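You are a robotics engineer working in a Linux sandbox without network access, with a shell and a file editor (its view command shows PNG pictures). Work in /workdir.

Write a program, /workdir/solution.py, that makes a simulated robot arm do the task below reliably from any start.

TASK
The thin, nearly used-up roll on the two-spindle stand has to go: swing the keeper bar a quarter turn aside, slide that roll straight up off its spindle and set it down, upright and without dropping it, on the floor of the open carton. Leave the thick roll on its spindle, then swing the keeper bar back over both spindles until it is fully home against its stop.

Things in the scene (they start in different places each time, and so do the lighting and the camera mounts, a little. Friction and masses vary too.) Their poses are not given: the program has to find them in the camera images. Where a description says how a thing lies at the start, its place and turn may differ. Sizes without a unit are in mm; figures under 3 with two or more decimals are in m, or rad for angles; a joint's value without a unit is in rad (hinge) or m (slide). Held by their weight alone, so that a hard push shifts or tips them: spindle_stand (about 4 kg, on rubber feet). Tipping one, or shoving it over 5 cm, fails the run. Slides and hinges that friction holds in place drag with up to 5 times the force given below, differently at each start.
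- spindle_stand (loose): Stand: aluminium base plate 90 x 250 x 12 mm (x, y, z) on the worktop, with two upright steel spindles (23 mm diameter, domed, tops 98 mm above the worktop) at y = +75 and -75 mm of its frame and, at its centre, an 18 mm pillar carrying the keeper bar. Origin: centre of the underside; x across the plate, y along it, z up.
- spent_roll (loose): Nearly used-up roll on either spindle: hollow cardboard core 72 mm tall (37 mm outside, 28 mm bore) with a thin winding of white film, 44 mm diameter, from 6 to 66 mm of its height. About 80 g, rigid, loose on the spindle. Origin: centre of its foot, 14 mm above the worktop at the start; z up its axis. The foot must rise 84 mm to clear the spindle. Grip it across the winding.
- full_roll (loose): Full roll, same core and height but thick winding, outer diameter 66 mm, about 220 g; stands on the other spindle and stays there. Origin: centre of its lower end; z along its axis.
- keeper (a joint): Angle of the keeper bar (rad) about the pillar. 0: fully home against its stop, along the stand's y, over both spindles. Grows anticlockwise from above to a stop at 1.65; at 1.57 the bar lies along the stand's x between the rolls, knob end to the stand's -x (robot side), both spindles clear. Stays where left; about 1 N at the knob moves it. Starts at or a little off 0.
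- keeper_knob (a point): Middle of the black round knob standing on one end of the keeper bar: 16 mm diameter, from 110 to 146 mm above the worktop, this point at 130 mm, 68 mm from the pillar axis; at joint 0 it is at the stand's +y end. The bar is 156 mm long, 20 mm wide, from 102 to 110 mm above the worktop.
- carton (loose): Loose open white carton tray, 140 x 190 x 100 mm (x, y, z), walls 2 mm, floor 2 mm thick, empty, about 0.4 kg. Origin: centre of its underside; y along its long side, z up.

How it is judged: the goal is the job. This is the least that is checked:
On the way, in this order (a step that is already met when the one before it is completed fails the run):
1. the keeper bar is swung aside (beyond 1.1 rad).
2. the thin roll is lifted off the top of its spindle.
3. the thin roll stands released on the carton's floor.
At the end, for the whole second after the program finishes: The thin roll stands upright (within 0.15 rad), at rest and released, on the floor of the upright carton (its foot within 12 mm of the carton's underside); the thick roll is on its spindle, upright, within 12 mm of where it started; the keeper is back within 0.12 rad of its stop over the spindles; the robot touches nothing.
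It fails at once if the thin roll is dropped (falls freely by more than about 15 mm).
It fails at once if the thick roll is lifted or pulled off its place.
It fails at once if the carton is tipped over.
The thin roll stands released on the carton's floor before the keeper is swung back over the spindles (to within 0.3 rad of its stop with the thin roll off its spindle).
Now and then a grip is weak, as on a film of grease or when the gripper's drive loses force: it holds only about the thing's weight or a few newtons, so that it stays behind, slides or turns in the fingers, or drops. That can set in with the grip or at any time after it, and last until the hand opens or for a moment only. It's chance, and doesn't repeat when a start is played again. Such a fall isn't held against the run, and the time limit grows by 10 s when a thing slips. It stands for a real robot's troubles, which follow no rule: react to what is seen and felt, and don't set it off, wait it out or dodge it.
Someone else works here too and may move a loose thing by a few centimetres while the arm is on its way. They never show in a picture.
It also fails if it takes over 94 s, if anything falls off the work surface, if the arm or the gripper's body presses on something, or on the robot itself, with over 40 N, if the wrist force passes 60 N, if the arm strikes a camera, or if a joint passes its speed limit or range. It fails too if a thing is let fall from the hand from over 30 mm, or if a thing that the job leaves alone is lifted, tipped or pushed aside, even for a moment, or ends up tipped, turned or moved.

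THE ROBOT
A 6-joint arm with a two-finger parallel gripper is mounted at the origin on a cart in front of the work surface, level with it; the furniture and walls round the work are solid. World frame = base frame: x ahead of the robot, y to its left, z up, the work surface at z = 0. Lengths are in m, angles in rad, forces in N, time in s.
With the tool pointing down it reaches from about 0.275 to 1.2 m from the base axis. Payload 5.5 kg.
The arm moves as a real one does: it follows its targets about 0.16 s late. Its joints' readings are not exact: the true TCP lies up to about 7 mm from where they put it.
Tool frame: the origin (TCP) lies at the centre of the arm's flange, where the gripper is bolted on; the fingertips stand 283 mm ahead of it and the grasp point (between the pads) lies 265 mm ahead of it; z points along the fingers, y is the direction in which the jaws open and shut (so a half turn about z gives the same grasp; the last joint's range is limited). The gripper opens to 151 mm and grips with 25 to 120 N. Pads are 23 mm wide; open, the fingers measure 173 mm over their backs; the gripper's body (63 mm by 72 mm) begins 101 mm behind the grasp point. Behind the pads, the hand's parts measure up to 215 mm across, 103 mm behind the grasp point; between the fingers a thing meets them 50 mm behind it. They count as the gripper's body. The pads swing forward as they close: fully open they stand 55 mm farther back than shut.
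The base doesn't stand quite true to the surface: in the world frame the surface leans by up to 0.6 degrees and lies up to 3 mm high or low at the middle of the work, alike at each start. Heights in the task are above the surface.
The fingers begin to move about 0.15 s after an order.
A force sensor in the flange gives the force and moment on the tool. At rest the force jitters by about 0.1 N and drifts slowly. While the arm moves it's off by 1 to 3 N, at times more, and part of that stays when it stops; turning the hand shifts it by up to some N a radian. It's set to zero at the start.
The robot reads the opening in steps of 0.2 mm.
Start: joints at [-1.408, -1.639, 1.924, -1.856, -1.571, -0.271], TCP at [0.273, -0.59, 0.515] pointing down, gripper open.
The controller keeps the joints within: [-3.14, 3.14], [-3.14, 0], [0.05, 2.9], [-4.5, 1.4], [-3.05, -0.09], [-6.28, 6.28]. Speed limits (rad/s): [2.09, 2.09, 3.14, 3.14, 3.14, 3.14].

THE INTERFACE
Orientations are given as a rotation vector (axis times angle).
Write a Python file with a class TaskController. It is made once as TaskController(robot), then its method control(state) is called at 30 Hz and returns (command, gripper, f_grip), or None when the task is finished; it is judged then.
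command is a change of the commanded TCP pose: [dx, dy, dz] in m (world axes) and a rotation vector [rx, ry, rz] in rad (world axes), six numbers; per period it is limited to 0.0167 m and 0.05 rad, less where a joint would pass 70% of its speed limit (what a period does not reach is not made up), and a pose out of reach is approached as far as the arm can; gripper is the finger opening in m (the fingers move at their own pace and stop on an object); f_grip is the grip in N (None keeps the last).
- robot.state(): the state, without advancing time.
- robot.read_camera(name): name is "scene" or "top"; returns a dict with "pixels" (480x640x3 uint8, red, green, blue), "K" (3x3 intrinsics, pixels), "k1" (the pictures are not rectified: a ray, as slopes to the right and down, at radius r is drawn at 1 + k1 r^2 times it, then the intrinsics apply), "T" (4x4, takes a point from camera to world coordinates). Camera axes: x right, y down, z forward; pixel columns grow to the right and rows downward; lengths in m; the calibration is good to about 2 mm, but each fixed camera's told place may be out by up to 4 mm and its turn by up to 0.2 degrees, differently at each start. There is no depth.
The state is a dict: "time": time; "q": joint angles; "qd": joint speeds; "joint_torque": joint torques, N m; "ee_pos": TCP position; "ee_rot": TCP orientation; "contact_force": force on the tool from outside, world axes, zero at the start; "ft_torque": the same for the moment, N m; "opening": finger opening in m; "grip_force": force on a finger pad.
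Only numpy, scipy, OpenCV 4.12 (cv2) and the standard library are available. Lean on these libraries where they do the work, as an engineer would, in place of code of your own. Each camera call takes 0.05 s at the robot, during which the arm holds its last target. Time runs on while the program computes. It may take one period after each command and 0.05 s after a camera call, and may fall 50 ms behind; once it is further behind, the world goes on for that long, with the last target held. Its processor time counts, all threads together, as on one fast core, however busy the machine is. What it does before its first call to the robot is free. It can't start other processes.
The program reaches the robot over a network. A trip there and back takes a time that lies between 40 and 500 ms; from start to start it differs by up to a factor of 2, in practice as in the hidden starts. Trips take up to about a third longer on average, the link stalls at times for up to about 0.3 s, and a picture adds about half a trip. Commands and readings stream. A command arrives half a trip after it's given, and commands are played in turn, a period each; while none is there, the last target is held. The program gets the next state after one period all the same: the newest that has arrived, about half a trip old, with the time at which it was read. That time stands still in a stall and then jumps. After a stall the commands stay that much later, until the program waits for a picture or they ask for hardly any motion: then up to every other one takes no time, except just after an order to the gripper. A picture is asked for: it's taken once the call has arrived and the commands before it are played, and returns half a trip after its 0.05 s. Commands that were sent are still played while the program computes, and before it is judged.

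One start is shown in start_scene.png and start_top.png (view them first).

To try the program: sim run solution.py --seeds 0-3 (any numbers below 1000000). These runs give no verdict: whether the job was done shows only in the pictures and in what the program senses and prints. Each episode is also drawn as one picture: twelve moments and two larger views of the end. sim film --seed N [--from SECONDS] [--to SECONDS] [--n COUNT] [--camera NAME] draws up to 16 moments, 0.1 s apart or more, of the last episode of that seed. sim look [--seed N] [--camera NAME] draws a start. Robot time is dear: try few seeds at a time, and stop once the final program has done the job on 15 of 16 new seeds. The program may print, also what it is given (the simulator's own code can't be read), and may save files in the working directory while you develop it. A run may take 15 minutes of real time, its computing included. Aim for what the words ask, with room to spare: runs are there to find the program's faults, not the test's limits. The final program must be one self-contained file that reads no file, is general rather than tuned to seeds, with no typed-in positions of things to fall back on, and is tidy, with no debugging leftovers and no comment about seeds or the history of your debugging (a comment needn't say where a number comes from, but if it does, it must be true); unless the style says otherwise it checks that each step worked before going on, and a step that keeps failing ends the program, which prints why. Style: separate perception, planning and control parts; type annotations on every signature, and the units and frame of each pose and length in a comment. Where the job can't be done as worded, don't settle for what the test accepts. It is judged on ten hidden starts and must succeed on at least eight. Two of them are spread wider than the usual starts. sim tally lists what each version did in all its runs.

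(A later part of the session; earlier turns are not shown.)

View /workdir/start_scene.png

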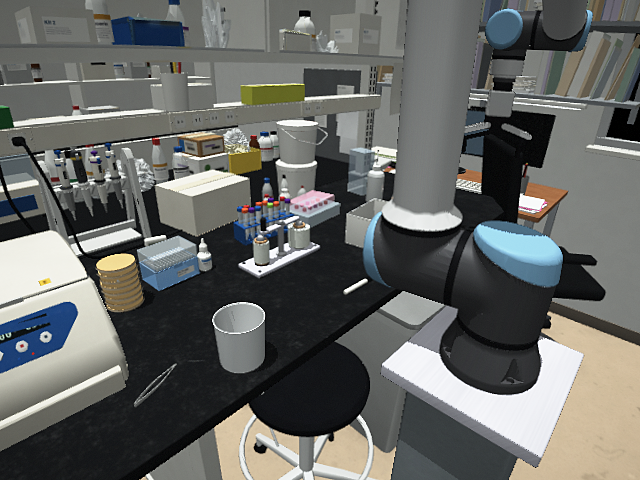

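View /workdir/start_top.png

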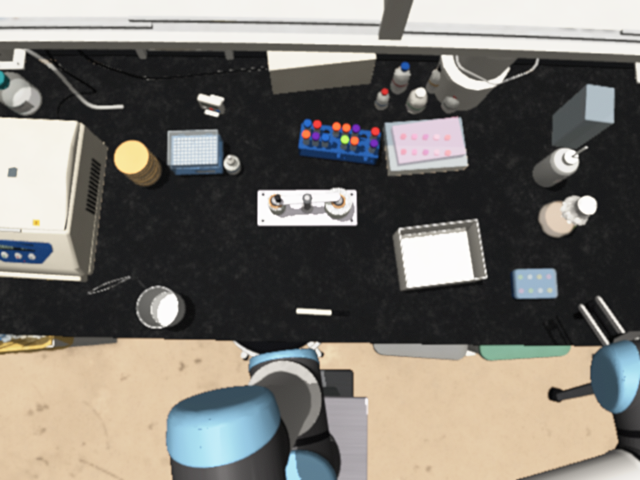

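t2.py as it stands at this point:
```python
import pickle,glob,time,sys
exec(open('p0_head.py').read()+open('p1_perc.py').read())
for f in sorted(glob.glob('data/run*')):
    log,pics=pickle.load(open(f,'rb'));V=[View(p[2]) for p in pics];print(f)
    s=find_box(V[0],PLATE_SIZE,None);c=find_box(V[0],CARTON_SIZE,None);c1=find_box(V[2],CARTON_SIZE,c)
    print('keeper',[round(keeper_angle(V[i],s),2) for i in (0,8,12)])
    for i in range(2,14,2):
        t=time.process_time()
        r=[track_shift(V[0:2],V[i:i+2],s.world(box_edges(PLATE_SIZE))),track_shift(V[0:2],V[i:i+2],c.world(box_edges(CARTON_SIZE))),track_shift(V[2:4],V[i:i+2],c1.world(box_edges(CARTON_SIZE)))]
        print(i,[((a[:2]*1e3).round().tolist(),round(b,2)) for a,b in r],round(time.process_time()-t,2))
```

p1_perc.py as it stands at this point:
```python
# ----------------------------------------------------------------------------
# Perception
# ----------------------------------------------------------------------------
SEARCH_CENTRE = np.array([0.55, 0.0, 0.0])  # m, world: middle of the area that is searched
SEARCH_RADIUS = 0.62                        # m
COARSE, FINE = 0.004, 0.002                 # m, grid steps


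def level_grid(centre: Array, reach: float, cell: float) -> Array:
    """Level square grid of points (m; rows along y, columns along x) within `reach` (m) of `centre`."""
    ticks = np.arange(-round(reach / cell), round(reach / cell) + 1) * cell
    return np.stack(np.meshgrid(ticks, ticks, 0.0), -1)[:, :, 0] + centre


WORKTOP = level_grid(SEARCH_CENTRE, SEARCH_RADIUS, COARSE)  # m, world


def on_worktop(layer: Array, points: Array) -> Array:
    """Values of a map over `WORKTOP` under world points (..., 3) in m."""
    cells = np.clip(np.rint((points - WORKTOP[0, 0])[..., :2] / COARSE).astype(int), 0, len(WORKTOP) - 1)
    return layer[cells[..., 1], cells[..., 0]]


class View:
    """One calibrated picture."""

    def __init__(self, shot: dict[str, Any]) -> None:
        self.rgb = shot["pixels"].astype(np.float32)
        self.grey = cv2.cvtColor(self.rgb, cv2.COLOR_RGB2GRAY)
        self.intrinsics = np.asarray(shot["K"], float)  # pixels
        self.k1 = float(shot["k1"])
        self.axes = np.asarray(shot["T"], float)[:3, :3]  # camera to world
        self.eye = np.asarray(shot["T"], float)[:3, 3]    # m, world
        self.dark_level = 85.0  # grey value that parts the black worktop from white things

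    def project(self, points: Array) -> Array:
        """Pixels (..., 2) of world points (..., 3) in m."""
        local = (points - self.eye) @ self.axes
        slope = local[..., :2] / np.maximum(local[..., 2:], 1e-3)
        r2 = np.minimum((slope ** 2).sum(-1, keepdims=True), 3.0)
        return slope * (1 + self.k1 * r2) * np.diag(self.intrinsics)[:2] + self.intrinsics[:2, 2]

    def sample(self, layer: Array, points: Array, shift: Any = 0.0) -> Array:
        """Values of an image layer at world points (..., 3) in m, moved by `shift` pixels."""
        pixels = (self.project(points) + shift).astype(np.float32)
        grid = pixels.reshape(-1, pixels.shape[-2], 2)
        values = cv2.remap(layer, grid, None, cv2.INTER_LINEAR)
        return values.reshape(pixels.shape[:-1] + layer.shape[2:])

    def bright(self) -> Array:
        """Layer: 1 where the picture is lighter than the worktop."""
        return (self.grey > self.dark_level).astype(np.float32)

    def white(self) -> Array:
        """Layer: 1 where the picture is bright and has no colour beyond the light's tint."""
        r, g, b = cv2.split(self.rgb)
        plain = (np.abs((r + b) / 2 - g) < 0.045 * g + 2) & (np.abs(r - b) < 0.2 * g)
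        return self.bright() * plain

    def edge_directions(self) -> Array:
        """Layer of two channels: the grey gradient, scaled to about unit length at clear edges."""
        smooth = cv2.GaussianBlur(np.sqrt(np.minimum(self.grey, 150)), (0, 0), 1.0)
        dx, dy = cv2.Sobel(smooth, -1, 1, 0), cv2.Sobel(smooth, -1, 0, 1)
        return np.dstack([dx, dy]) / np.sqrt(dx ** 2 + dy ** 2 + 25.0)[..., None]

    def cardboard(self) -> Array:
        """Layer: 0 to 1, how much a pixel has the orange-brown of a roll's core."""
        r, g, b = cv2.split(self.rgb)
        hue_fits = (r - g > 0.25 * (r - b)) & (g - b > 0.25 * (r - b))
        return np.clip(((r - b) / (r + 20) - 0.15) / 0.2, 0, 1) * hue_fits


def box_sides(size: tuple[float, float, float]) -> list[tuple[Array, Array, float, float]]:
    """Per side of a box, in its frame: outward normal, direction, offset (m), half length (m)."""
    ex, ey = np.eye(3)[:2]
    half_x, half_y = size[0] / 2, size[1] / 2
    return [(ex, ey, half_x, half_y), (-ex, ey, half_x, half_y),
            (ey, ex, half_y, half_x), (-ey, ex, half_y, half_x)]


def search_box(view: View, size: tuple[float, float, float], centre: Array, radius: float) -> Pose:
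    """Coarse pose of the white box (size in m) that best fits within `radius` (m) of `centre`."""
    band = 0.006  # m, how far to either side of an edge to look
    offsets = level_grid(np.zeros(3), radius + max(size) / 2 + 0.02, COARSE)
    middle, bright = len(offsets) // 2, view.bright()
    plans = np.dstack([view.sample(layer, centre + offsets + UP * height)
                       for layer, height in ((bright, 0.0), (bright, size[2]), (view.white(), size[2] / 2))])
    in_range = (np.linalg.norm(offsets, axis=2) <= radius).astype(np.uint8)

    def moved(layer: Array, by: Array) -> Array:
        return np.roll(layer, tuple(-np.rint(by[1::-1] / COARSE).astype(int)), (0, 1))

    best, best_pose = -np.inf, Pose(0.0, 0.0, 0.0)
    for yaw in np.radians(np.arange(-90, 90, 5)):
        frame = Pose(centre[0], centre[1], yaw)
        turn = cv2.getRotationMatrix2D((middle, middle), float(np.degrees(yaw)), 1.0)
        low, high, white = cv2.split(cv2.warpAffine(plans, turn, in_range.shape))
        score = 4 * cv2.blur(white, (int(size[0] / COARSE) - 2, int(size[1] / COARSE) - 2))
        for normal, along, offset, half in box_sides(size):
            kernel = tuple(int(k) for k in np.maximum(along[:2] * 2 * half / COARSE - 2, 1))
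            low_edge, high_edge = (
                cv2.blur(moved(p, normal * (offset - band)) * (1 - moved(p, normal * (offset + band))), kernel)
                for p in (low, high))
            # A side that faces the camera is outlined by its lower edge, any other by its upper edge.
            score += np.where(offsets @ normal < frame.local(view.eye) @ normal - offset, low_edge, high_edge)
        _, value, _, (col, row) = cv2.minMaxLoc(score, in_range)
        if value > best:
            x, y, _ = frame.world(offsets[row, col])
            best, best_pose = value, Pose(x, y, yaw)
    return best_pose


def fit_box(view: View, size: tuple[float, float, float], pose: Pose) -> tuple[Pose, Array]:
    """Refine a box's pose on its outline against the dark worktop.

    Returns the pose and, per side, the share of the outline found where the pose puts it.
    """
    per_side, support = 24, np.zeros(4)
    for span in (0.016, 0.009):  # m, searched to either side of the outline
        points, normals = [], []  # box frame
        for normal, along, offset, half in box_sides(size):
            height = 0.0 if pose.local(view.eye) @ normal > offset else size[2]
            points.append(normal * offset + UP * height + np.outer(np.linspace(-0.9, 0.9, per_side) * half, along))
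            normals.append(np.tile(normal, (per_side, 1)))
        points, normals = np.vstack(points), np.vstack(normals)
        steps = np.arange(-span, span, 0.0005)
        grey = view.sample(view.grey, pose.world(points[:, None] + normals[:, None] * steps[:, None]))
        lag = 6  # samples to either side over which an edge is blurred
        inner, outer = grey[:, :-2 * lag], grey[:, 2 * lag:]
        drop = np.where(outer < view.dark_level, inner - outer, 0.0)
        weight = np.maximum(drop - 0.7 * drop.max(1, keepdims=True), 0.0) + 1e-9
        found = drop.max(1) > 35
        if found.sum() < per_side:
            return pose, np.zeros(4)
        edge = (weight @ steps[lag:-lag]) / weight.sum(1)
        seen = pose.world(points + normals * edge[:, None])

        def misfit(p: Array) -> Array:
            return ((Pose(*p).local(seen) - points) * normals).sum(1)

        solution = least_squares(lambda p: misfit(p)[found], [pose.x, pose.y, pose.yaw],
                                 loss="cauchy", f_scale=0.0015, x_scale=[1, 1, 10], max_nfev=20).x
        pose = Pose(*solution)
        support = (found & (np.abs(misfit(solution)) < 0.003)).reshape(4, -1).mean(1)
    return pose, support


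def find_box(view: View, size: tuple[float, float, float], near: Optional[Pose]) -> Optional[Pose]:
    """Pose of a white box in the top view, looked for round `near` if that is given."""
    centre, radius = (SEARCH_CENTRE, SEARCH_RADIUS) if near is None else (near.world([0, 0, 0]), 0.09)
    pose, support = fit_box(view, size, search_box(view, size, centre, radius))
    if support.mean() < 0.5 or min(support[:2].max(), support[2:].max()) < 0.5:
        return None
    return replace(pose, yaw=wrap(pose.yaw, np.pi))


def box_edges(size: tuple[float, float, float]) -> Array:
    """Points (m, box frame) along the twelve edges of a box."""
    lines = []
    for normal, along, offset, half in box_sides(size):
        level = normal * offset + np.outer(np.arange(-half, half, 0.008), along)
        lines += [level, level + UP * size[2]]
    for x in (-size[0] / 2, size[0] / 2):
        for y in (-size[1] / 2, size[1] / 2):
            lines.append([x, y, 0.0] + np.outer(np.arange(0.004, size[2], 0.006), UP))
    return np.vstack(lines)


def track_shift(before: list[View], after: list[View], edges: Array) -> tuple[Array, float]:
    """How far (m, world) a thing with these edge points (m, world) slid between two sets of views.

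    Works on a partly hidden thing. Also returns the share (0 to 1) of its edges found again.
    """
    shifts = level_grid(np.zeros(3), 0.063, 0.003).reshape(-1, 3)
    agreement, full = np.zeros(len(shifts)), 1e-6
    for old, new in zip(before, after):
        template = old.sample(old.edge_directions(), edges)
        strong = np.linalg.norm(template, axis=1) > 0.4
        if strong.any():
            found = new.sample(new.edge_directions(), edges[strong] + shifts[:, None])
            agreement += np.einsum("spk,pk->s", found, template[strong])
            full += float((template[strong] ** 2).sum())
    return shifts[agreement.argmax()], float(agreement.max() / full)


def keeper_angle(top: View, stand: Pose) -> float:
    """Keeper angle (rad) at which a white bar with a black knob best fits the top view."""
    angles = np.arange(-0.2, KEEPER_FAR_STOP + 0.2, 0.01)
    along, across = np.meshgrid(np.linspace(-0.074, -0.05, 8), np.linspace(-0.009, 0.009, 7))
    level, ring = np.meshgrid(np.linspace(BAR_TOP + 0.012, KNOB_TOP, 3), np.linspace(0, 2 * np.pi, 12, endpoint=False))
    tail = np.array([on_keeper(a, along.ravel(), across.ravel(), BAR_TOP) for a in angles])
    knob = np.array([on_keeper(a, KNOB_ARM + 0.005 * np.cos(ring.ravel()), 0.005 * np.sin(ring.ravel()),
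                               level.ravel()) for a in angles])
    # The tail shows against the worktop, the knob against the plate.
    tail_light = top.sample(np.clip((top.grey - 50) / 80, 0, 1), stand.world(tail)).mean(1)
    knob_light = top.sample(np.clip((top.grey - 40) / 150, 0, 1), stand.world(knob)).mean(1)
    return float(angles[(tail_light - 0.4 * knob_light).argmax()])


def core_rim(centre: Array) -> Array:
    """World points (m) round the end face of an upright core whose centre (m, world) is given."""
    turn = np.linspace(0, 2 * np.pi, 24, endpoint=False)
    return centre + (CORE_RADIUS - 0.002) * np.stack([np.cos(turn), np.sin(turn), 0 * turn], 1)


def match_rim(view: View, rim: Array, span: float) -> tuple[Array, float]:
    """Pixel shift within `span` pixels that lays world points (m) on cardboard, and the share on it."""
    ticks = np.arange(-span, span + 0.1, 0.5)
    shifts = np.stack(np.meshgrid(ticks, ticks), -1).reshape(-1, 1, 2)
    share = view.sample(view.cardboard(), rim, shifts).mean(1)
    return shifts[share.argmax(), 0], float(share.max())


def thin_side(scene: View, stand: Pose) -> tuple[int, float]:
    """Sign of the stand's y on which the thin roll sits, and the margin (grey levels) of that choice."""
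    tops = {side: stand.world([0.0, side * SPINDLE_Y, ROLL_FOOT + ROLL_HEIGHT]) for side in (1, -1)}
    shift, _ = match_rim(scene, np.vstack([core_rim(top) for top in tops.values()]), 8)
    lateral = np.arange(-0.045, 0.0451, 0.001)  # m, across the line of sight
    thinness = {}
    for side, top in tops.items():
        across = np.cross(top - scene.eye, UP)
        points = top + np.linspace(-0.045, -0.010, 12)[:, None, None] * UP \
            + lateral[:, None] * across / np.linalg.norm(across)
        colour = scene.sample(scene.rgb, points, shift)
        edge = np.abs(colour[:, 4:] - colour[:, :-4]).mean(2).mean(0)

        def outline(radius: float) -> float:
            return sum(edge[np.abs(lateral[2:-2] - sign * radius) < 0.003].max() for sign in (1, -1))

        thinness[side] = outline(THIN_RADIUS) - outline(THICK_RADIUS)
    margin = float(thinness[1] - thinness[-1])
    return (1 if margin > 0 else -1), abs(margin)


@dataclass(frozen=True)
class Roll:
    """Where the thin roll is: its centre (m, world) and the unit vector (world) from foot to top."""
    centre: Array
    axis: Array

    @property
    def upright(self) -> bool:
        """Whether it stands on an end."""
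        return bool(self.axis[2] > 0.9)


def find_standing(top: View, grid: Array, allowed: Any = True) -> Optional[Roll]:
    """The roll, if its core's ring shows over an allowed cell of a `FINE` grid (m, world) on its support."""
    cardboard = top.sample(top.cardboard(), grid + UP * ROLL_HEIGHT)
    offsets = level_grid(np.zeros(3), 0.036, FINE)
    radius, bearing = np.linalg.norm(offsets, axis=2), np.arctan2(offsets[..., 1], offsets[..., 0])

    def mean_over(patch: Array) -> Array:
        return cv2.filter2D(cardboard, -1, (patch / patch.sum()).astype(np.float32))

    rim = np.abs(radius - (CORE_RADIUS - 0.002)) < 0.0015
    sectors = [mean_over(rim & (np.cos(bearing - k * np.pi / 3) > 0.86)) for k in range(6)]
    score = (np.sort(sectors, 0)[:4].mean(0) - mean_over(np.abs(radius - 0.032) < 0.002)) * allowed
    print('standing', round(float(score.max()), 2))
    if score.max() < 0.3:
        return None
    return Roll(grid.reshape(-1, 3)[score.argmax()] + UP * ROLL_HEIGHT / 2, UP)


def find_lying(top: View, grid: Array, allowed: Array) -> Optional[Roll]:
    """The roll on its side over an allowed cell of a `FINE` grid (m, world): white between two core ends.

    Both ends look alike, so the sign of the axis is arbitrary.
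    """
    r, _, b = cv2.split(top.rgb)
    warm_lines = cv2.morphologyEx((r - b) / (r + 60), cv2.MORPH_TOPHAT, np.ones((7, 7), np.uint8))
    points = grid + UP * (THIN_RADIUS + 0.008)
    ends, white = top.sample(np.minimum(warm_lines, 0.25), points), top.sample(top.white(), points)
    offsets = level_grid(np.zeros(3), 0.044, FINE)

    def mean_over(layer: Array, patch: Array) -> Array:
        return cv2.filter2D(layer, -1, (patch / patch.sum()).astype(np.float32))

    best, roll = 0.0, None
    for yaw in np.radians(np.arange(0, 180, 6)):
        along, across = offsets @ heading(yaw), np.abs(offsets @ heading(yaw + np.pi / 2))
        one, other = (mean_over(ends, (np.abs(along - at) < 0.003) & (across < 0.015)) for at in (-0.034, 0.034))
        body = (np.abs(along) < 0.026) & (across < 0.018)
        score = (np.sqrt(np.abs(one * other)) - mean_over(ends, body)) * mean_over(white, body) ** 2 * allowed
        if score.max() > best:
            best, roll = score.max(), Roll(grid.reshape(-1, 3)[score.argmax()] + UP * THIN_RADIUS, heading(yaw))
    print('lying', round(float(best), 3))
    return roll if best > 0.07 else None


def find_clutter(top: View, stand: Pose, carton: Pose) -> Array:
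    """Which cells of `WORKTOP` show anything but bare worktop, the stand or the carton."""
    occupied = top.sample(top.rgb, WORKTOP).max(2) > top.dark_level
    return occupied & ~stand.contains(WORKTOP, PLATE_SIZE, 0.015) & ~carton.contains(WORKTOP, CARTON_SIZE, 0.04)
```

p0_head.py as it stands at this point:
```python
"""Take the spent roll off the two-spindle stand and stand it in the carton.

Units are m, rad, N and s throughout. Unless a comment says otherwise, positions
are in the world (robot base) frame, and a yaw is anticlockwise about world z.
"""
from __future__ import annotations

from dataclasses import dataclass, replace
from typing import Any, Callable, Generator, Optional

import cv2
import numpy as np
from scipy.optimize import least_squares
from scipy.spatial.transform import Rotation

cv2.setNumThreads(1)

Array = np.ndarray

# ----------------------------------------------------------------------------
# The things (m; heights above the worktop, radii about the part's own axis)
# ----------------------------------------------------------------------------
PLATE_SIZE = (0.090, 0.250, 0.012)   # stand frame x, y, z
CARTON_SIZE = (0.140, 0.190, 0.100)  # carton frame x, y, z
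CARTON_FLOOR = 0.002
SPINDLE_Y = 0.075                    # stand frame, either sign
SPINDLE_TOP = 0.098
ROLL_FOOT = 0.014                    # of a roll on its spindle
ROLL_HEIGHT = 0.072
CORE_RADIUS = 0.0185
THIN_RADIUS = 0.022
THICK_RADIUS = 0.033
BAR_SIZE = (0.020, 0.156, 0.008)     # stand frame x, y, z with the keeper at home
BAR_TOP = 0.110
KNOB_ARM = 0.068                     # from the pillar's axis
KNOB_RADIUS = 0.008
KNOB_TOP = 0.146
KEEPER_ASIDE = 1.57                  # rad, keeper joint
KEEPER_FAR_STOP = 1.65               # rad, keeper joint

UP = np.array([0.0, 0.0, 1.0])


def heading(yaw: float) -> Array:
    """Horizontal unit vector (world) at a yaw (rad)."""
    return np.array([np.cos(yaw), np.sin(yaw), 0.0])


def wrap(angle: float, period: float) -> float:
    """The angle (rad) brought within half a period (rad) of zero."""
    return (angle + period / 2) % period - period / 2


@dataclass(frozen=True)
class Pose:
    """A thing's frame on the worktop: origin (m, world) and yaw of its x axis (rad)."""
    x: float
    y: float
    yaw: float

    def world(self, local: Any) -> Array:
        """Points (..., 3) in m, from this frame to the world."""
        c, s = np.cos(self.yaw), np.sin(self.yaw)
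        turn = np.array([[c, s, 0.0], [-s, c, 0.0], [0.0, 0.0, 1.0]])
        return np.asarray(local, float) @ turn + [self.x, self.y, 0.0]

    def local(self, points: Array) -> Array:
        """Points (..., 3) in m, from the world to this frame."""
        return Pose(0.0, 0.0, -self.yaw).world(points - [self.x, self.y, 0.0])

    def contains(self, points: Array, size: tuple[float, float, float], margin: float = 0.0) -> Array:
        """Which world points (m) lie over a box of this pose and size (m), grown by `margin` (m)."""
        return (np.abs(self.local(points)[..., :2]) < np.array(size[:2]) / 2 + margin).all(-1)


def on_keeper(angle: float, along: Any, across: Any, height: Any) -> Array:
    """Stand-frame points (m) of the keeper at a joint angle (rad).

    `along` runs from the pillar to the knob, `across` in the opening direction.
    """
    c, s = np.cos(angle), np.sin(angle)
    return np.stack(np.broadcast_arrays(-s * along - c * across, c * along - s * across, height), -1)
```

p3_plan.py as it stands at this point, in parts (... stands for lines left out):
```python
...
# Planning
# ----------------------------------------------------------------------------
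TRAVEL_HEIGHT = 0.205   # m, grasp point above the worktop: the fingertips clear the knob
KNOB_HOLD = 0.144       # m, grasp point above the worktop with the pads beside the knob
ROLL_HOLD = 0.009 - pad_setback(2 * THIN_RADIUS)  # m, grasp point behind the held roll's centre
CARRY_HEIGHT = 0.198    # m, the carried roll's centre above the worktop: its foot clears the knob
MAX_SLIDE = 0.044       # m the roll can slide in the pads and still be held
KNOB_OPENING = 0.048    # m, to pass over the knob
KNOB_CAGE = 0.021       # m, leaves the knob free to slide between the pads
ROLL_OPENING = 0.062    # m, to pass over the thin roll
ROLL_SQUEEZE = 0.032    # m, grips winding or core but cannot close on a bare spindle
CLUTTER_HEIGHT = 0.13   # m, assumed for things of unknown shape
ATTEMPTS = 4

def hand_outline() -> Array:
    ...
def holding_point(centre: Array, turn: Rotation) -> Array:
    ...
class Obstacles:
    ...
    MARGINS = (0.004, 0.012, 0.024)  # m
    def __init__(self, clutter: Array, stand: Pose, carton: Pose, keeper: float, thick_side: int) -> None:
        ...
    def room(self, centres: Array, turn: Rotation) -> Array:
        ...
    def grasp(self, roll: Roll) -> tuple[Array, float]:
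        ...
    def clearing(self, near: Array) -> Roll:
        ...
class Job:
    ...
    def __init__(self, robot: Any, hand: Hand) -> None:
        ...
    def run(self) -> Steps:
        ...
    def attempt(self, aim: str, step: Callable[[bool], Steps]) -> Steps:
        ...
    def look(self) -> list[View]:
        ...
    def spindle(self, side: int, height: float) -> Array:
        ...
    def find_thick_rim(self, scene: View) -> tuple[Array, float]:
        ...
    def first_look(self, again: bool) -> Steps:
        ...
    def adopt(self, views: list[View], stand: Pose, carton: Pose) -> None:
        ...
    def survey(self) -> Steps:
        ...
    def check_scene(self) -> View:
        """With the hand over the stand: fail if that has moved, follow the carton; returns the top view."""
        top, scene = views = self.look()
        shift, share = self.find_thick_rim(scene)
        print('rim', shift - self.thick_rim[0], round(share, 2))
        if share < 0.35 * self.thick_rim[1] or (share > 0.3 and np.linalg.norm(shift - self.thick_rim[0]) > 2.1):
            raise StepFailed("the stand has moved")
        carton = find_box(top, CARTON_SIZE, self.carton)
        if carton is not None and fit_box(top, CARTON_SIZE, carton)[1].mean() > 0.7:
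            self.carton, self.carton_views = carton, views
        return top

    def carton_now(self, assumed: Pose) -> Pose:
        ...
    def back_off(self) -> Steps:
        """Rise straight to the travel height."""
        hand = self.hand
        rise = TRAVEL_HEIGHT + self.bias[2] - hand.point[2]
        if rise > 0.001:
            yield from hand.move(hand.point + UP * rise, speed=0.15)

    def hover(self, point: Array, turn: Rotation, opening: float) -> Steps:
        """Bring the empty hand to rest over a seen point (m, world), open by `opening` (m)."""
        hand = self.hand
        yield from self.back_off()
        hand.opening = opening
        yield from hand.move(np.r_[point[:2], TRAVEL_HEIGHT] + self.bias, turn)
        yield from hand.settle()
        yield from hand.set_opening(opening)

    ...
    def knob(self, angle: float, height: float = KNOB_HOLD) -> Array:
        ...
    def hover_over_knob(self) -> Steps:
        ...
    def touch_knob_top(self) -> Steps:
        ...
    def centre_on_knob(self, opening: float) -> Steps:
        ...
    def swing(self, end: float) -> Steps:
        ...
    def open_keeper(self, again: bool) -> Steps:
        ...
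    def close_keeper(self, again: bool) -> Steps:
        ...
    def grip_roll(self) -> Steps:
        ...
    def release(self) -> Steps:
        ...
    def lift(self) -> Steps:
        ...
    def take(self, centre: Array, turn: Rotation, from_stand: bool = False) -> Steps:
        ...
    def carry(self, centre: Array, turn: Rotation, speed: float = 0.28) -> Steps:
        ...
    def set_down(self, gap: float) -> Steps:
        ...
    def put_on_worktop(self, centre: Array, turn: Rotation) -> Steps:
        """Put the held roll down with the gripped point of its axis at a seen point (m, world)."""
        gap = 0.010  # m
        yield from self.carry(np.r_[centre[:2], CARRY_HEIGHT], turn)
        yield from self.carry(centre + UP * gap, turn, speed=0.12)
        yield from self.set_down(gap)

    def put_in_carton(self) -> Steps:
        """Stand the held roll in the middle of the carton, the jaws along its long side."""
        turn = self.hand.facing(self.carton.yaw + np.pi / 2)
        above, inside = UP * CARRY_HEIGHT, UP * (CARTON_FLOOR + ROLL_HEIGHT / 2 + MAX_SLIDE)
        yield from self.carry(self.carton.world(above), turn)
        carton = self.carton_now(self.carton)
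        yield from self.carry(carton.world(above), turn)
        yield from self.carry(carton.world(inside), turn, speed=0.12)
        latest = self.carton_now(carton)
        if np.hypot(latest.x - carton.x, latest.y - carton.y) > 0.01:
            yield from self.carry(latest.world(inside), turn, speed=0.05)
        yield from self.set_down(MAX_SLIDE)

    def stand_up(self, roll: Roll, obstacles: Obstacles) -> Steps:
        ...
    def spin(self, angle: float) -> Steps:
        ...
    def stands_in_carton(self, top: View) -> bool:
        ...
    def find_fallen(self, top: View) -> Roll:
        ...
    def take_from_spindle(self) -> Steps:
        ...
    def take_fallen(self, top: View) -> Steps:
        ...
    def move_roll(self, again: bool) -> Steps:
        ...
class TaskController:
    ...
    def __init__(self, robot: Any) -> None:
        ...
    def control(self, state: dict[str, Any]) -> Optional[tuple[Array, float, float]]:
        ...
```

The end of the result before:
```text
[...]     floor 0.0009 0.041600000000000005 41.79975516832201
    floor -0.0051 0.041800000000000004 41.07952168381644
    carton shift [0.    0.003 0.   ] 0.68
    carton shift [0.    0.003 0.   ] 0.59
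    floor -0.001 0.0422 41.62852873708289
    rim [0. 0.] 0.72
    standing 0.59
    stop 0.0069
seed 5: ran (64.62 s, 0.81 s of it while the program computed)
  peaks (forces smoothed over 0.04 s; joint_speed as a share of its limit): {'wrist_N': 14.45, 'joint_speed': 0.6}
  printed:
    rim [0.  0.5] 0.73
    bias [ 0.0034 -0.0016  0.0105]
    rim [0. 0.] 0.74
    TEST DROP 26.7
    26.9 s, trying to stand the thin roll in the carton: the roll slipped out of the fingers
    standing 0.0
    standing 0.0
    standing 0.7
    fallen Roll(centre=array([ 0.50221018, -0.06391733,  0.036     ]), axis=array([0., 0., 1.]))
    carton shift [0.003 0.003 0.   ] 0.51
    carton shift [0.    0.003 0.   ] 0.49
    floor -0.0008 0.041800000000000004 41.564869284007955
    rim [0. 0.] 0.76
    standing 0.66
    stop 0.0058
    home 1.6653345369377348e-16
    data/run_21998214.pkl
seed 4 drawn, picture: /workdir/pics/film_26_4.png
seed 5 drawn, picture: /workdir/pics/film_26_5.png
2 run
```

```bash
cd /workdir; sim film --seed 4 --from 30 --to 76 --n 16 --camera scene
```

```text
picture: /workdir/pics/part_0_4.png
```

View /workdir/pics/part_0_4.png

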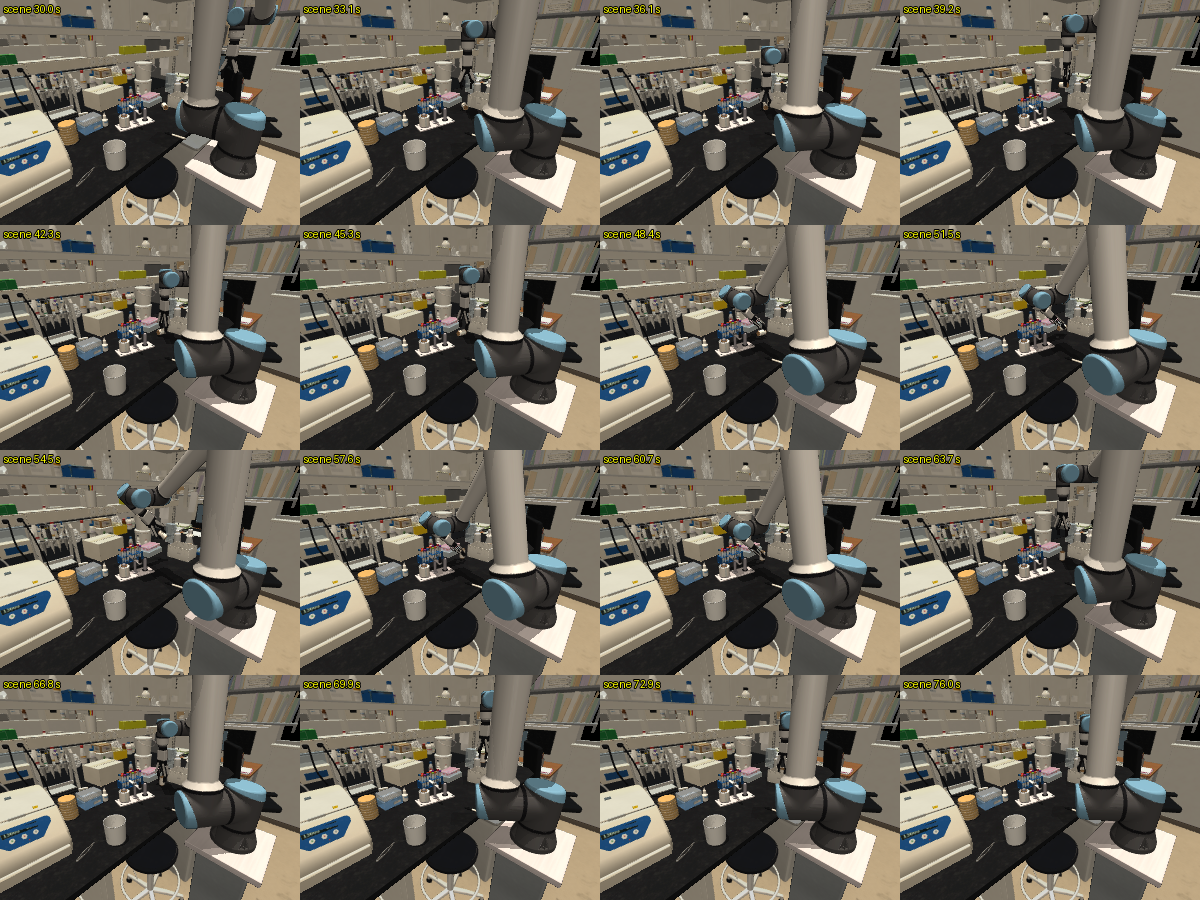

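```bash
cd /workdir; mkdir -p looks; for s in $(seq 100 139); do p=$(sim look --seed $s --camera top | awk '{print $2}'); cp $p looks/$s.png; done
cat > t4.py <<'E'
import pickle,glob,time,sys
exec(open('p0_head.py').read()+open('p1_perc.py').read())
d=pickle.load(open(sorted(glob.glob('data/cap*'))[0],'rb'))['top'][0]
ims=[];rows=[]
for f in sorted(glob.glob('looks/*')):
    px=cv2.imread(f)[:,:,::-1];res=[]
    for g in (1,.7,1.35):
        v=View({**d,'pixels':np.clip(px*g,0,255).astype(np.uint8)})
        s=find_box(v,PLATE_SIZE,None);c=find_box(v,CARTON_SIZE,None);res.append((s,c))
        if g==1:
            m=np.median(v.sample(v.grey,level_grid(SEARCH_CENTRE,.2,.01)));im=px[:,:,::-1].copy()
            for p,z in ((s,PLATE_SIZE),(c,CARTON_SIZE)):
                if p: cv2.polylines(im,[np.rint(v.project(p.world(np.array([[1,1,2],[1,-1,2],[-1,-1,2],[-1,1,2]])*z/2))).astype(np.int32)],True,(0,0,255),1)
            ims.append(im[110:340,150:540]); su=[p and round(fit_box(v,z,p)[1].mean(),2) for p,z in ((s,PLATE_SIZE),(c,CARTON_SIZE))]; k=s and round(keeper_angle(v,s),2)
    print(f,int(m),su,k,[[None if p is None or q is None else int(1e3*np.hypot(p.x-q.x,p.y-q.y)) for p,q in zip(r,res[0])] for r in res[1:]])
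cv2.imwrite('m.png',np.vstack([np.hstack(ims[i:i+5]) for i in range(0,40,5)]))
E
python3 -c "
import runpy;runpy.run_path('t4.py',run_name='__main__')" | sed 's/np.float64//g'
```

View /workdir/m.png

```text
looks/100.png 39 [(0.74), (0.99)] 0.02 [[0, 2], [2, 1]]
looks/101.png 30 [(0.97), (1.0)] 0.0 [[0, 1], [0, 0]]
looks/102.png 38 [(1.0), (0.96)] 0.1 [[0, 0], [0, 1]]
looks/103.png 33 [(1.0), (1.0)] 0.08 [[0, 1], [1, 1]]
looks/104.png 30 [(0.73), (0.5)] 0.12 [[0, 6], [2, 1]]
looks/105.png 32 [(0.97), (0.98)] 0.04 [[0, 1], [1, 1]]
looks/106.png 26 [(0.72), (0.6)] -0.06 [[0, 5], [3, 0]]
looks/107.png 32 [(0.99), (0.79)] 0.0 [[0, 2], [1, 0]]
looks/108.png 28 [(0.73), (0.7)] -0.02 [[0, 0], [1, 4]]
looks/109.png 29 [(0.59), None] -0.04 [[6, None], [None, None]]
looks/110.png 27 [(0.99), (0.52)] 0.04 [[0, 0], [1, 0]]
looks/111.png 28 [(0.74), (0.5)] 0.02 [[0, 0], [0, None]]
looks/112.png 28 [(1.0), (0.75)] 0.05 [[0, 3], [1, 0]]
looks/113.png 42 [(1.0), (1.0)] 0.01 [[0, 0], [1, 0]]
looks/114.png 37 [(0.75), (0.54)] 0.02 [[0, 3], [0, 0]]
looks/115.png 36 [(0.75), (1.0)] -0.04 [[0, 2], [5, 1]]
looks/116.png 44 [(0.7), None] 0.15 [[0, None], [1, None]]
looks/117.png 25 [(1.0), (1.0)] 0.1 [[0, 0], [0, 0]]
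looks/118.png 29 [(0.95), (1.0)] 0.03 [[0, 0], [1, 0]]
looks/119.png 32 [(0.99), (0.83)] 0.05 [[0, 0], [1, 0]]
looks/120.png 34 [(0.99), (1.0)] 0.06 [[0, 0], [2, 0]]
looks/121.png 36 [(1.0), (1.0)] -0.02 [[0, 0], [0, 0]]
looks/122.png 48 [(0.73), (0.75)] -0.04 [[0, 2], [3, None]]
looks/123.png 27 [(1.0), (0.82)] 0.0 [[1, 0], [2, 0]]
looks/124.png 29 [(0.97), (0.75)] 0.03 [[0, 1], [0, 0]]
looks/125.png 41 [(1.0), (0.75)] 0.13 [[0, 0], [None, None]]
looks/126.png 28 [(0.71), (0.5)] 0.12 [[0, 0], [1, 3]]
looks/127.png 37 [(0.72), (0.75)] 0.08 [[0, 0], [1, None]]
looks/128.png 30 [(0.64), (0.8)] 0.04 [[0, None], [1, 3]]
looks/129.png 29 [(0.73), (0.5)] 0.2 [[0, 4], [0, 0]]
looks/130.png 31 [(0.95), (0.99)] 0.03 [[0, 0], [2, 0]]
looks/131.png 31 [(1.0), (1.0)] 0.0 [[0, 0], [0, 0]]
looks/132.png 25 [(0.93), (1.0)] 0.12 [[0, None], [0, 0]]
looks/133.png 38 [(1.0), (1.0)] 0.05 [[0, 0], [0, 0]]
looks/134.png 32 [(0.72), (0.51)] 0.03 [[0, 6], [1, 0]]
looks/135.png 34 [(1.0), (1.0)] 0.1 [[0, 0], [0, 0]]
looks/136.png 46 [(1.0), (1.0)] 0.04 [[0, 0], [1, 0]]
looks/137.png 32 [(0.72), (0.5)] 0.07 [[0, 0], [1, 0]]
looks/138.png 49 [(0.97), (0.83)] 0.0 [[0, 2], [1, None]]
looks/139.png 37 [(0.97), (0.74)] 0.09 [[0, 0], [1, 0]]
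```

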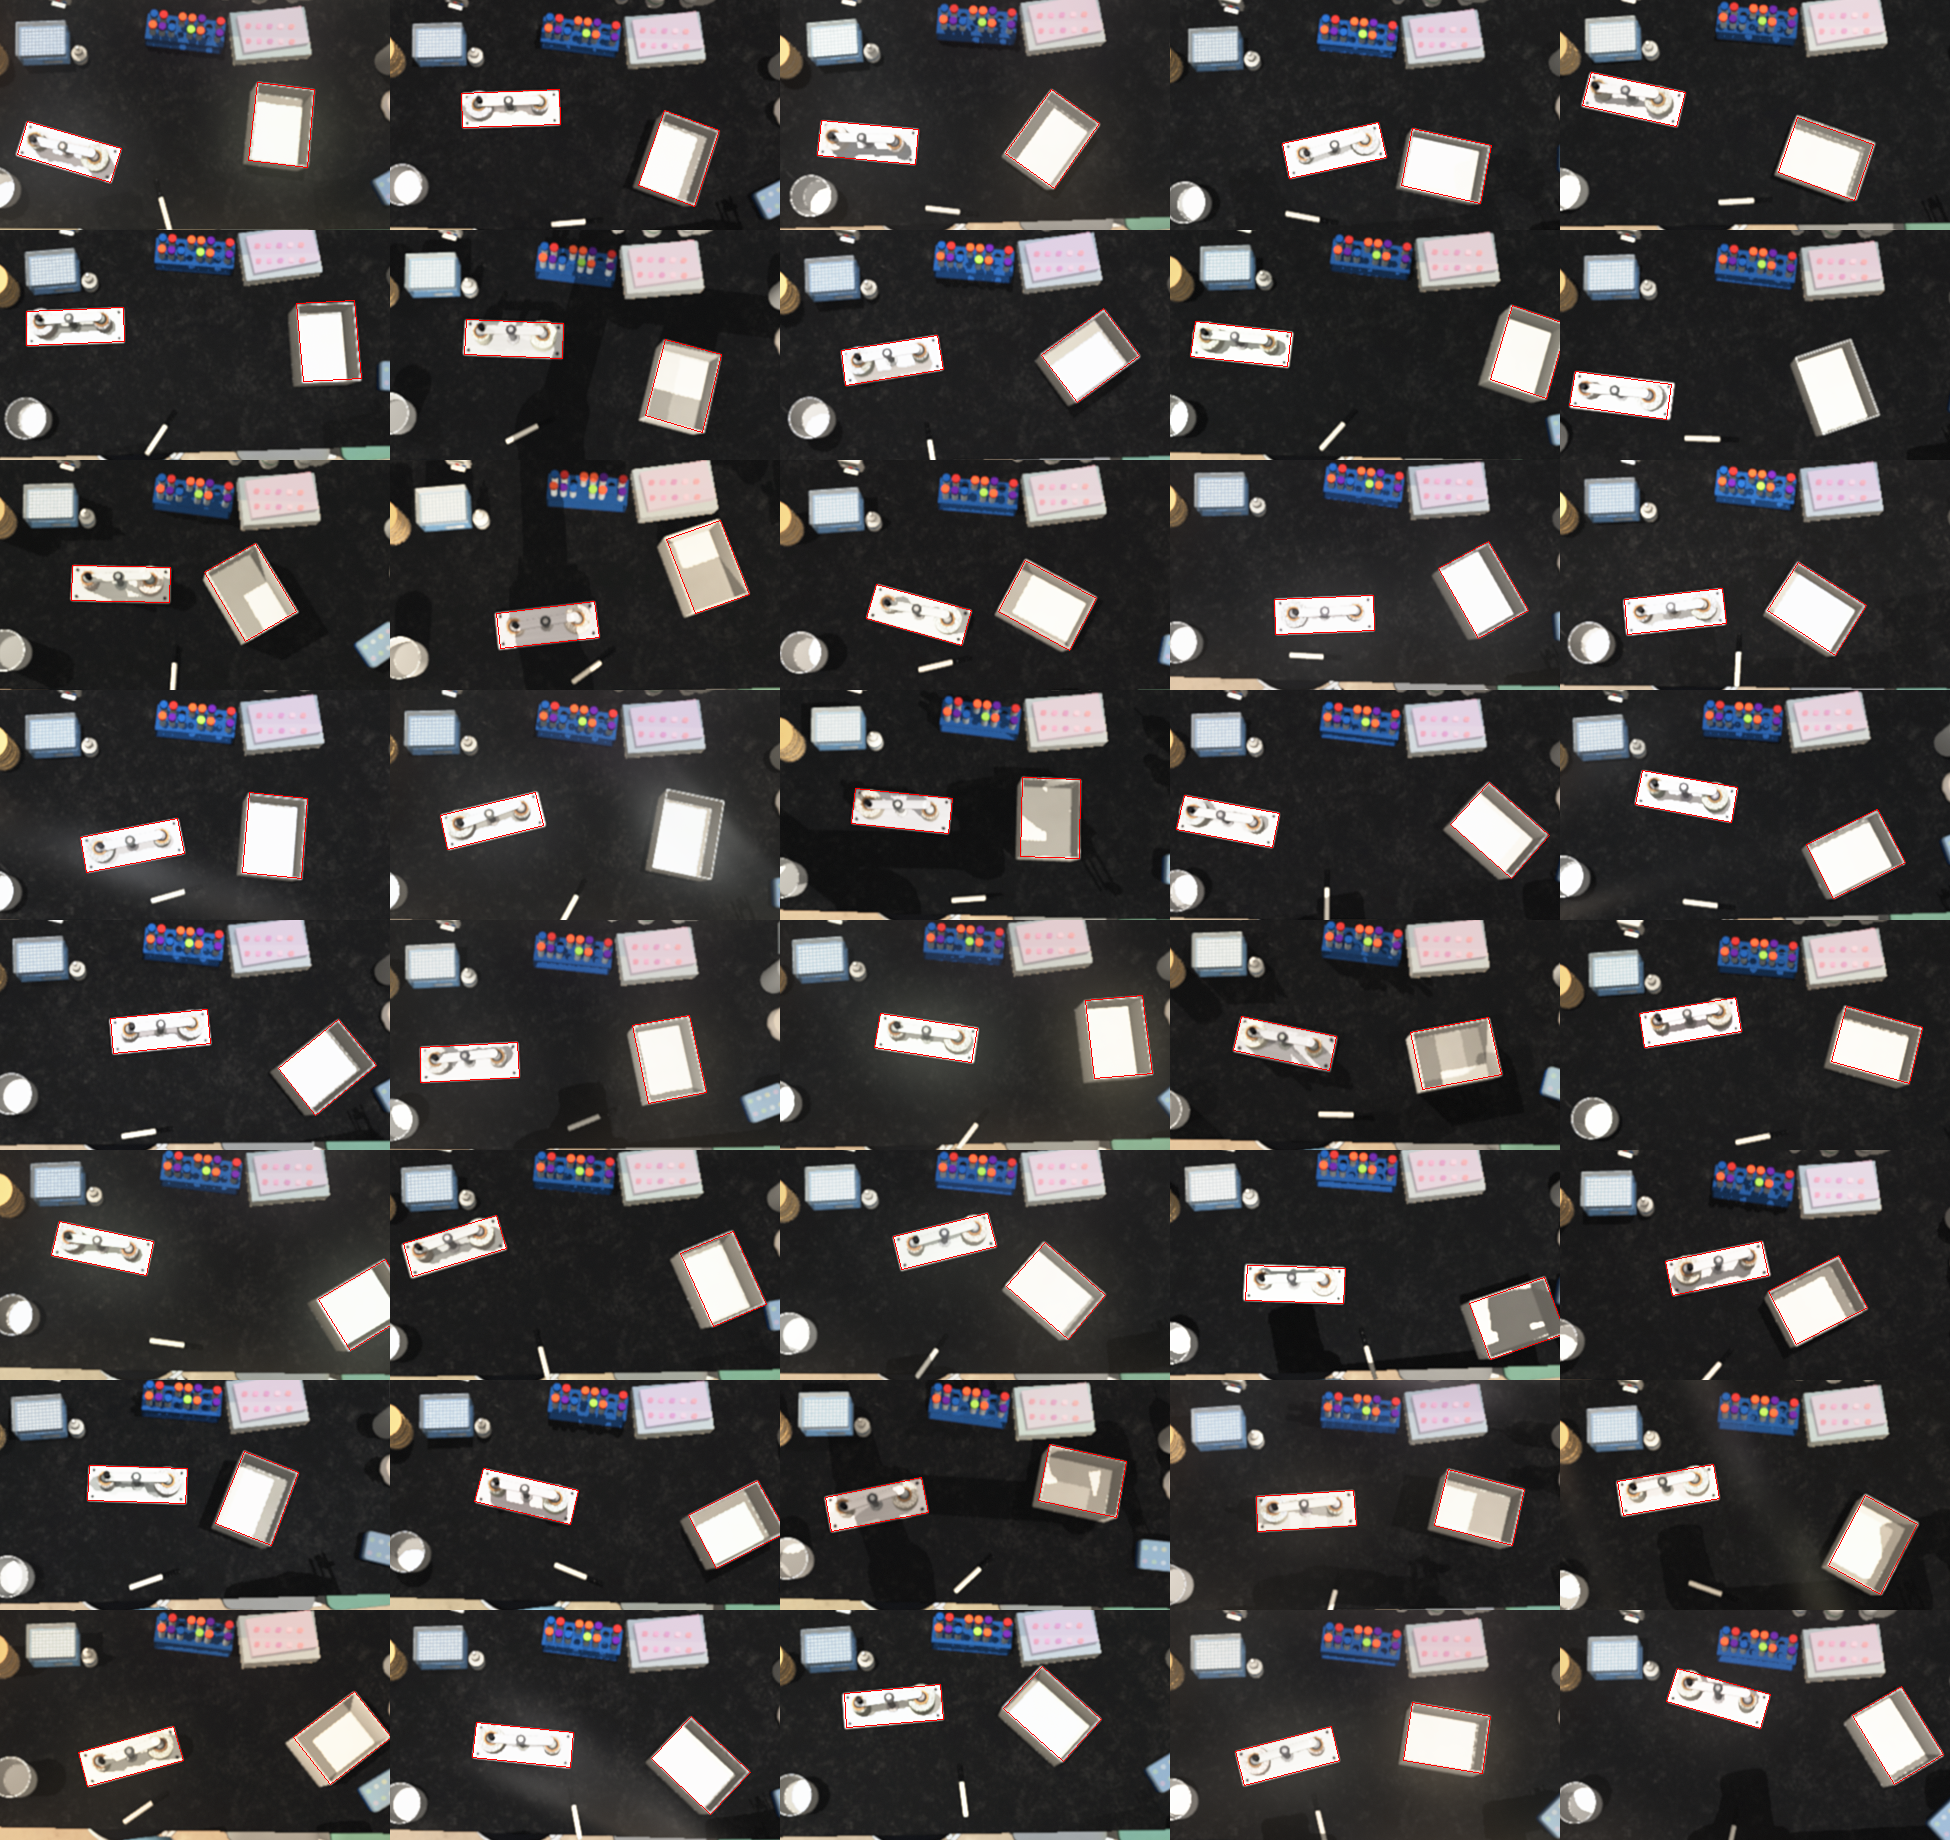

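```bash
cd /workdir; python3 - <<'E'
s=open('p1_perc.py').read()
s=s.replace('''        self.dark_level = 85.0  # grey value that parts the black worktop from white things
''','')
s=s.replace('''COARSE, FINE = 0.004, 0.002                 # m, grid steps
''','''COARSE, FINE = 0.004, 0.002                 # m, grid steps
DARK_LEVELS = (85.0, 115.0, 60.0)           # grey values above the black worktop: usual, in glare, in shade
''')
s=s.replace('''    def bright(self) -> Array:
        """Layer: 1 where the picture is lighter than the worktop."""
        return (self.grey > self.dark_level).astype(np.float32)

    def white(self) -> Array:
        """Layer: 1 where the picture is bright and has no colour beyond the light's tint."""''','''    def bright(self, dark: float) -> Array:
        """Layer: 1 where the picture is lighter than the grey value `dark`."""
        return (self.grey > dark).astype(np.float32)

    def white(self, dark: float) -> Array:
        """Layer: 1 where the picture is lighter than `dark` and has no colour beyond the light's tint."""''')
s=s.replace("self.bright() * plain","self.bright(dark) * plain").replace("view.bright()","view.bright(dark)").replace("view.white()","view.white(dark)").replace("top.white()","top.white(DARK_LEVELS[0])")
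s=s.replace("def search_box(view: View, size: tuple[float, float, float], centre: Array, radius: float)","def search_box(view: View, size: Size, centre: Array, radius: float, dark: float)")
s=s.replace("def fit_box(view: View, size: tuple[float, float, float], pose: Pose)","def fit_box(view: View, size: Size, pose: Pose, dark: float)")
s=s.replace("tuple[float, float, float]","Size")
s=s.replace('''        grey = view.sample(view.grey, pose.world(points[:, None] + normals[:, None] * steps[:, None]))
''','''        grey = np.minimum(view.sample(view.grey, pose.world(points[:, None] + normals[:, None] * steps[:, None])),
                          dark + 70)
''')
s=s.replace("outer < view.dark_level","outer < dark").replace("drop.max(1) > 35","drop.max(1) > 25").replace("f_scale=0.0015","f_scale=0.003").replace("np.abs(misfit(solution)) < 0.003","np.abs(misfit(solution)) < 0.0045").replace("(0.016, 0.009)","(0.016, 0.010)")
a=s.index("def find_box"); b=s.index("def box_edges")
s=s[:a]+'''def find_box(view: View, size: Size, near: Optional[Pose], least: float = 0.55) -> Optional[Pose]:
    """Pose of a white box (size in m) in the top view, looked for round `near` if that is given.

    None unless the share `least` of its outline is seen. The box's x axis is taken to point away from the robot.
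    """
    centre, radius = (SEARCH_CENTRE, SEARCH_RADIUS) if near is None else (near.world([0, 0, 0]), 0.09)
    best = None
    for dark in DARK_LEVELS:
        pose, support = fit_box(view, size, search_box(view, size, centre, radius, dark), dark)
        if support > least:
            best, least = replace(pose, yaw=wrap(pose.yaw, np.pi)), support
        if least > 0.85:
            break
    return best


'''+s[b:]
s=s.replace("dark: float) -> tuple[Pose, Array]:","dark: float) -> tuple[Pose, float]:").replace("Returns the pose and, per side, the share of the outline found where the pose puts it.","Returns the pose and the share of the outline found where the pose puts it.")
s=s.replace("per_side, support = 24, np.zeros(4)","per_side, support = 24, 0.0").replace("return pose, np.zeros(4)","return pose, 0.0").replace("support = (found & (np.abs(misfit(solution)) < 0.0045)).reshape(4, -1).mean(1)","support = float((found & (np.abs(misfit(solution)) < 0.0045)).mean())")
s=s.replace(".max(2) > top.dark_level",".max(2) > DARK_LEVELS[1]")
open('p1_perc.py','w').write(s)
s=open('p0_head.py').read()
s=s.replace("tuple[float, float, float]","Size").replace("Array = np.ndarray\n","Array = np.ndarray\nSize = tuple[float, float, float]  # m, along a box's own x, y and z\n")
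open('p0_head.py','w').write(s)
s=open('p3_plan.py').read()
s=s.replace('''find_box(top, CARTON_SIZE, self.carton)
        if carton is not None and fit_box(top, CARTON_SIZE, carton)[1].mean() > 0.7:''','''find_box(top, CARTON_SIZE, self.carton, least=0.7)
        if carton is not None:''')
s=s.replace('''        turn = self.hand.facing(self.carton.yaw + np.pi / 2)
        above, inside = UP * CARRY_HEIGHT, UP * (CARTON_FLOOR + ROLL_HEIGHT / 2 + MAX_SLIDE)
''','''        hand = self.hand
        turn, above = hand.facing(self.carton.yaw + np.pi / 2), UP * CARRY_HEIGHT
''').replace('''        yield from self.carry(carton.world(inside), turn, speed=0.12)
''','''        # The roll may have slid unnoticed, so the whole range is crept through unless time is short.
        gap = SHORT_CREEP if hand.state["time"] > LATE and hand.grip == FIRM_GRIP else MAX_SLIDE
        inside = UP * (CARTON_FLOOR + ROLL_HEIGHT / 2 + gap)
        yield from self.carry(carton.world(inside), turn, speed=0.12)
''').replace("self.set_down(MAX_SLIDE)","self.set_down(gap)")
s=s.replace('''        gap = 0.010  # m
''','').replace("centre + UP * gap, turn, speed=0.12)\n        yield from self.set_down(gap)","centre + UP * SHORT_CREEP, turn, speed=0.12)\n        yield from self.set_down(SHORT_CREEP)")
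s=s.replace("KNOB_OPENING = 0.048","SHORT_CREEP = 0.010     # m, covers the doubt in a support's height alone\nLATE = 62.0             # s\nKNOB_OPENING = 0.048")
open('p3_plan.py','w').write(s)
E
sed -i 's/round(fit_box(v,z,p)\[1\].mean(),2)/round(max(fit_box(v,z,p,k)[1] for k in DARK_LEVELS),2)/' t4.py; python3 -c "
import runpy;runpy.run_path('t4.py',run_name='__main__')" | sed 's/np.float64//g'
cat > t5.py <<'E'
import pickle,glob
exec(open('p0_head.py').read()+open('p1_perc.py').read())
for f in sorted(glob.glob('data/run*'))[:10]:
    log,pics=pickle.load(open(f,'rb'));T=[View(p[2]) for p in pics if p[1]=='top']
    c0=find_box(T[0],CARTON_SIZE,None);s0=find_box(T[0],PLATE_SIZE,None)
    print(np.round([s0.x,s0.y,s0.yaw],4),keeper_angle(T[0],s0).__round__(2),keeper_angle(T[-1],s0).__round__(2),[c and int(1e3*np.hypot(c.x-c0.x,c.y-c0.y)) for c in (find_box(t,CARTON_SIZE,c0,.7) for t in T)])
E
python3 -c "
import runpy;runpy.run_path('t5.py',run_name='__main__')"
```

```text
looks/100.png 39 [1.0, 1.0] -0.02 [[0, 0], [0, 0]]
looks/101.png 30 [0.99, 1.0] 0.0 [[0, 0], [0, 0]]
looks/102.png 38 [1.0, 1.0] 0.11 [[0, 0], [0, 0]]
looks/103.png 33 [1.0, 1.0] 0.09 [[0, 3], [0, 0]]
looks/104.png 30 [1.0, 0.83] 0.1 [[0, 0], [1, 355]]
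looks/105.png 32 [0.98, 1.0] 0.04 [[0, 0], [0, 1]]
looks/106.png 26 [0.98, 0.89] -0.08 [[0, 0], [1, 0]]
looks/107.png 32 [1.0, 1.0] 0.0 [[0, 0], [0, 0]]
looks/108.png 28 [0.88, 1.0] -0.01 [[0, 0], [2, 0]]
looks/109.png 29 [0.71, 0.71] -0.07 [[1, 4], [None, 1]]
looks/110.png 27 [1.0, 1.0] 0.04 [[0, 0], [0, 0]]
looks/111.png 28 [0.75, 0.76] 0.02 [[1, 0], [0, 221]]
looks/112.png 28 [1.0, 1.0] 0.05 [[0, 0], [0, 0]]
looks/113.png 42 [1.0, 1.0] 0.01 [[0, 0], [0, 0]]
looks/114.png 37 [0.85, 1.0] 0.01 [[1, 4], [0, 1]]
looks/115.png 36 [1.0, 1.0] -0.01 [[0, 4], [1, 0]]
looks/116.png 44 [0.74, 0.99] 0.16 [[0, 1], [1, 2]]
looks/117.png 25 [1.0, 1.0] 0.1 [[0, 0], [0, 0]]
looks/118.png 29 [0.98, 1.0] 0.02 [[0, 0], [0, 0]]
looks/119.png 32 [0.99, 1.0] 0.05 [[0, 0], [0, 0]]
looks/120.png 34 [1.0, 1.0] 0.06 [[0, 0], [0, 0]]
looks/121.png 36 [1.0, 1.0] -0.02 [[0, 0], [0, 0]]
looks/122.png 48 [0.75, 1.0] -0.03 [[0, 1], [0, 0]]
looks/123.png 27 [1.0, 1.0] 0.0 [[0, 0], [0, 1]]
looks/124.png 29 [0.97, 1.0] 0.03 [[0, 0], [0, 0]]
looks/125.png 41 [1.0, 1.0] 0.14 [[0, 1], [0, 0]]
looks/126.png 28 [0.72, 1.0] 0.11 [[0, 0], [0, 0]]
looks/127.png 37 [0.97, 0.99] 0.08 [[0, 0], [1, 1]]
looks/128.png 30 [0.75, 0.94] 0.07 [[1, 0], [0, 0]]
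looks/129.png 29 [0.89, 1.0] 0.17 [[1, 0], [1, 301]]
looks/130.png 31 [0.99, 1.0] 0.06 [[0, 0], [0, 0]]
looks/131.png 31 [1.0, 1.0] 0.01 [[0, 0], [0, 0]]
looks/132.png 25 [1.0, 1.0] 0.12 [[0, 0], [0, 0]]
looks/133.png 38 [1.0, 1.0] 0.05 [[0, 0], [0, 0]]
looks/134.png 32 [0.72, 0.93] 0.03 [[2, 0], [0, 5]]
looks/135.png 34 [1.0, 1.0] 0.09 [[0, 0], [0, 0]]
looks/136.png 46 [1.0, 1.0] 0.04 [[0, 0], [0, 0]]
looks/137.png 32 [0.72, 1.0] 0.07 [[3, 0], [0, 0]]
looks/138.png 49 [1.0, 1.0] 0.0 [[0, 2], [0, 0]]
looks/139.png 37 [0.97, 1.0] 0.08 [[0, 0], [0, 0]]
[0.4661 0.0985 0.0407] 0.06 0.01 [0, 25, 25, 25, None, 25, None]
[ 0.5881  0.0604 -0.2477] 0.08 0.0 [0, 1, None, None, None, 19, None]
[ 0.5864  0.0493 -0.2579] 0.09 0.0 [0, 0, 0, 0, 22, 0, 0]
[ 0.5449  0.2413 -0.1384] 0.13 0.01 [0, 4, 4, 0, None, 2, None]
[ 0.5243 -0.0248  0.1657] 0.14 0.05 [0, 0, 0, None, 21, None]
[ 0.5795  0.2012 -0.0788] 0.15 0.03 [0, 0, 0, None, 0, None]
[ 0.5452  0.0643 -0.1676] 0.07 0.02 [0, 0, 0, None, 0, None]
[0.5441 0.2499 0.1771] 0.04 0.02 [0, 0, 0, None, 15, None]
[ 0.5408 -0.0172 -0.2158] 0.1 0.02 [0, 0, None, None, 0, None]
[ 0.4501  0.1566 -0.2822] 0.04 0.01 [0, 0, 0, None, 0, None]
```

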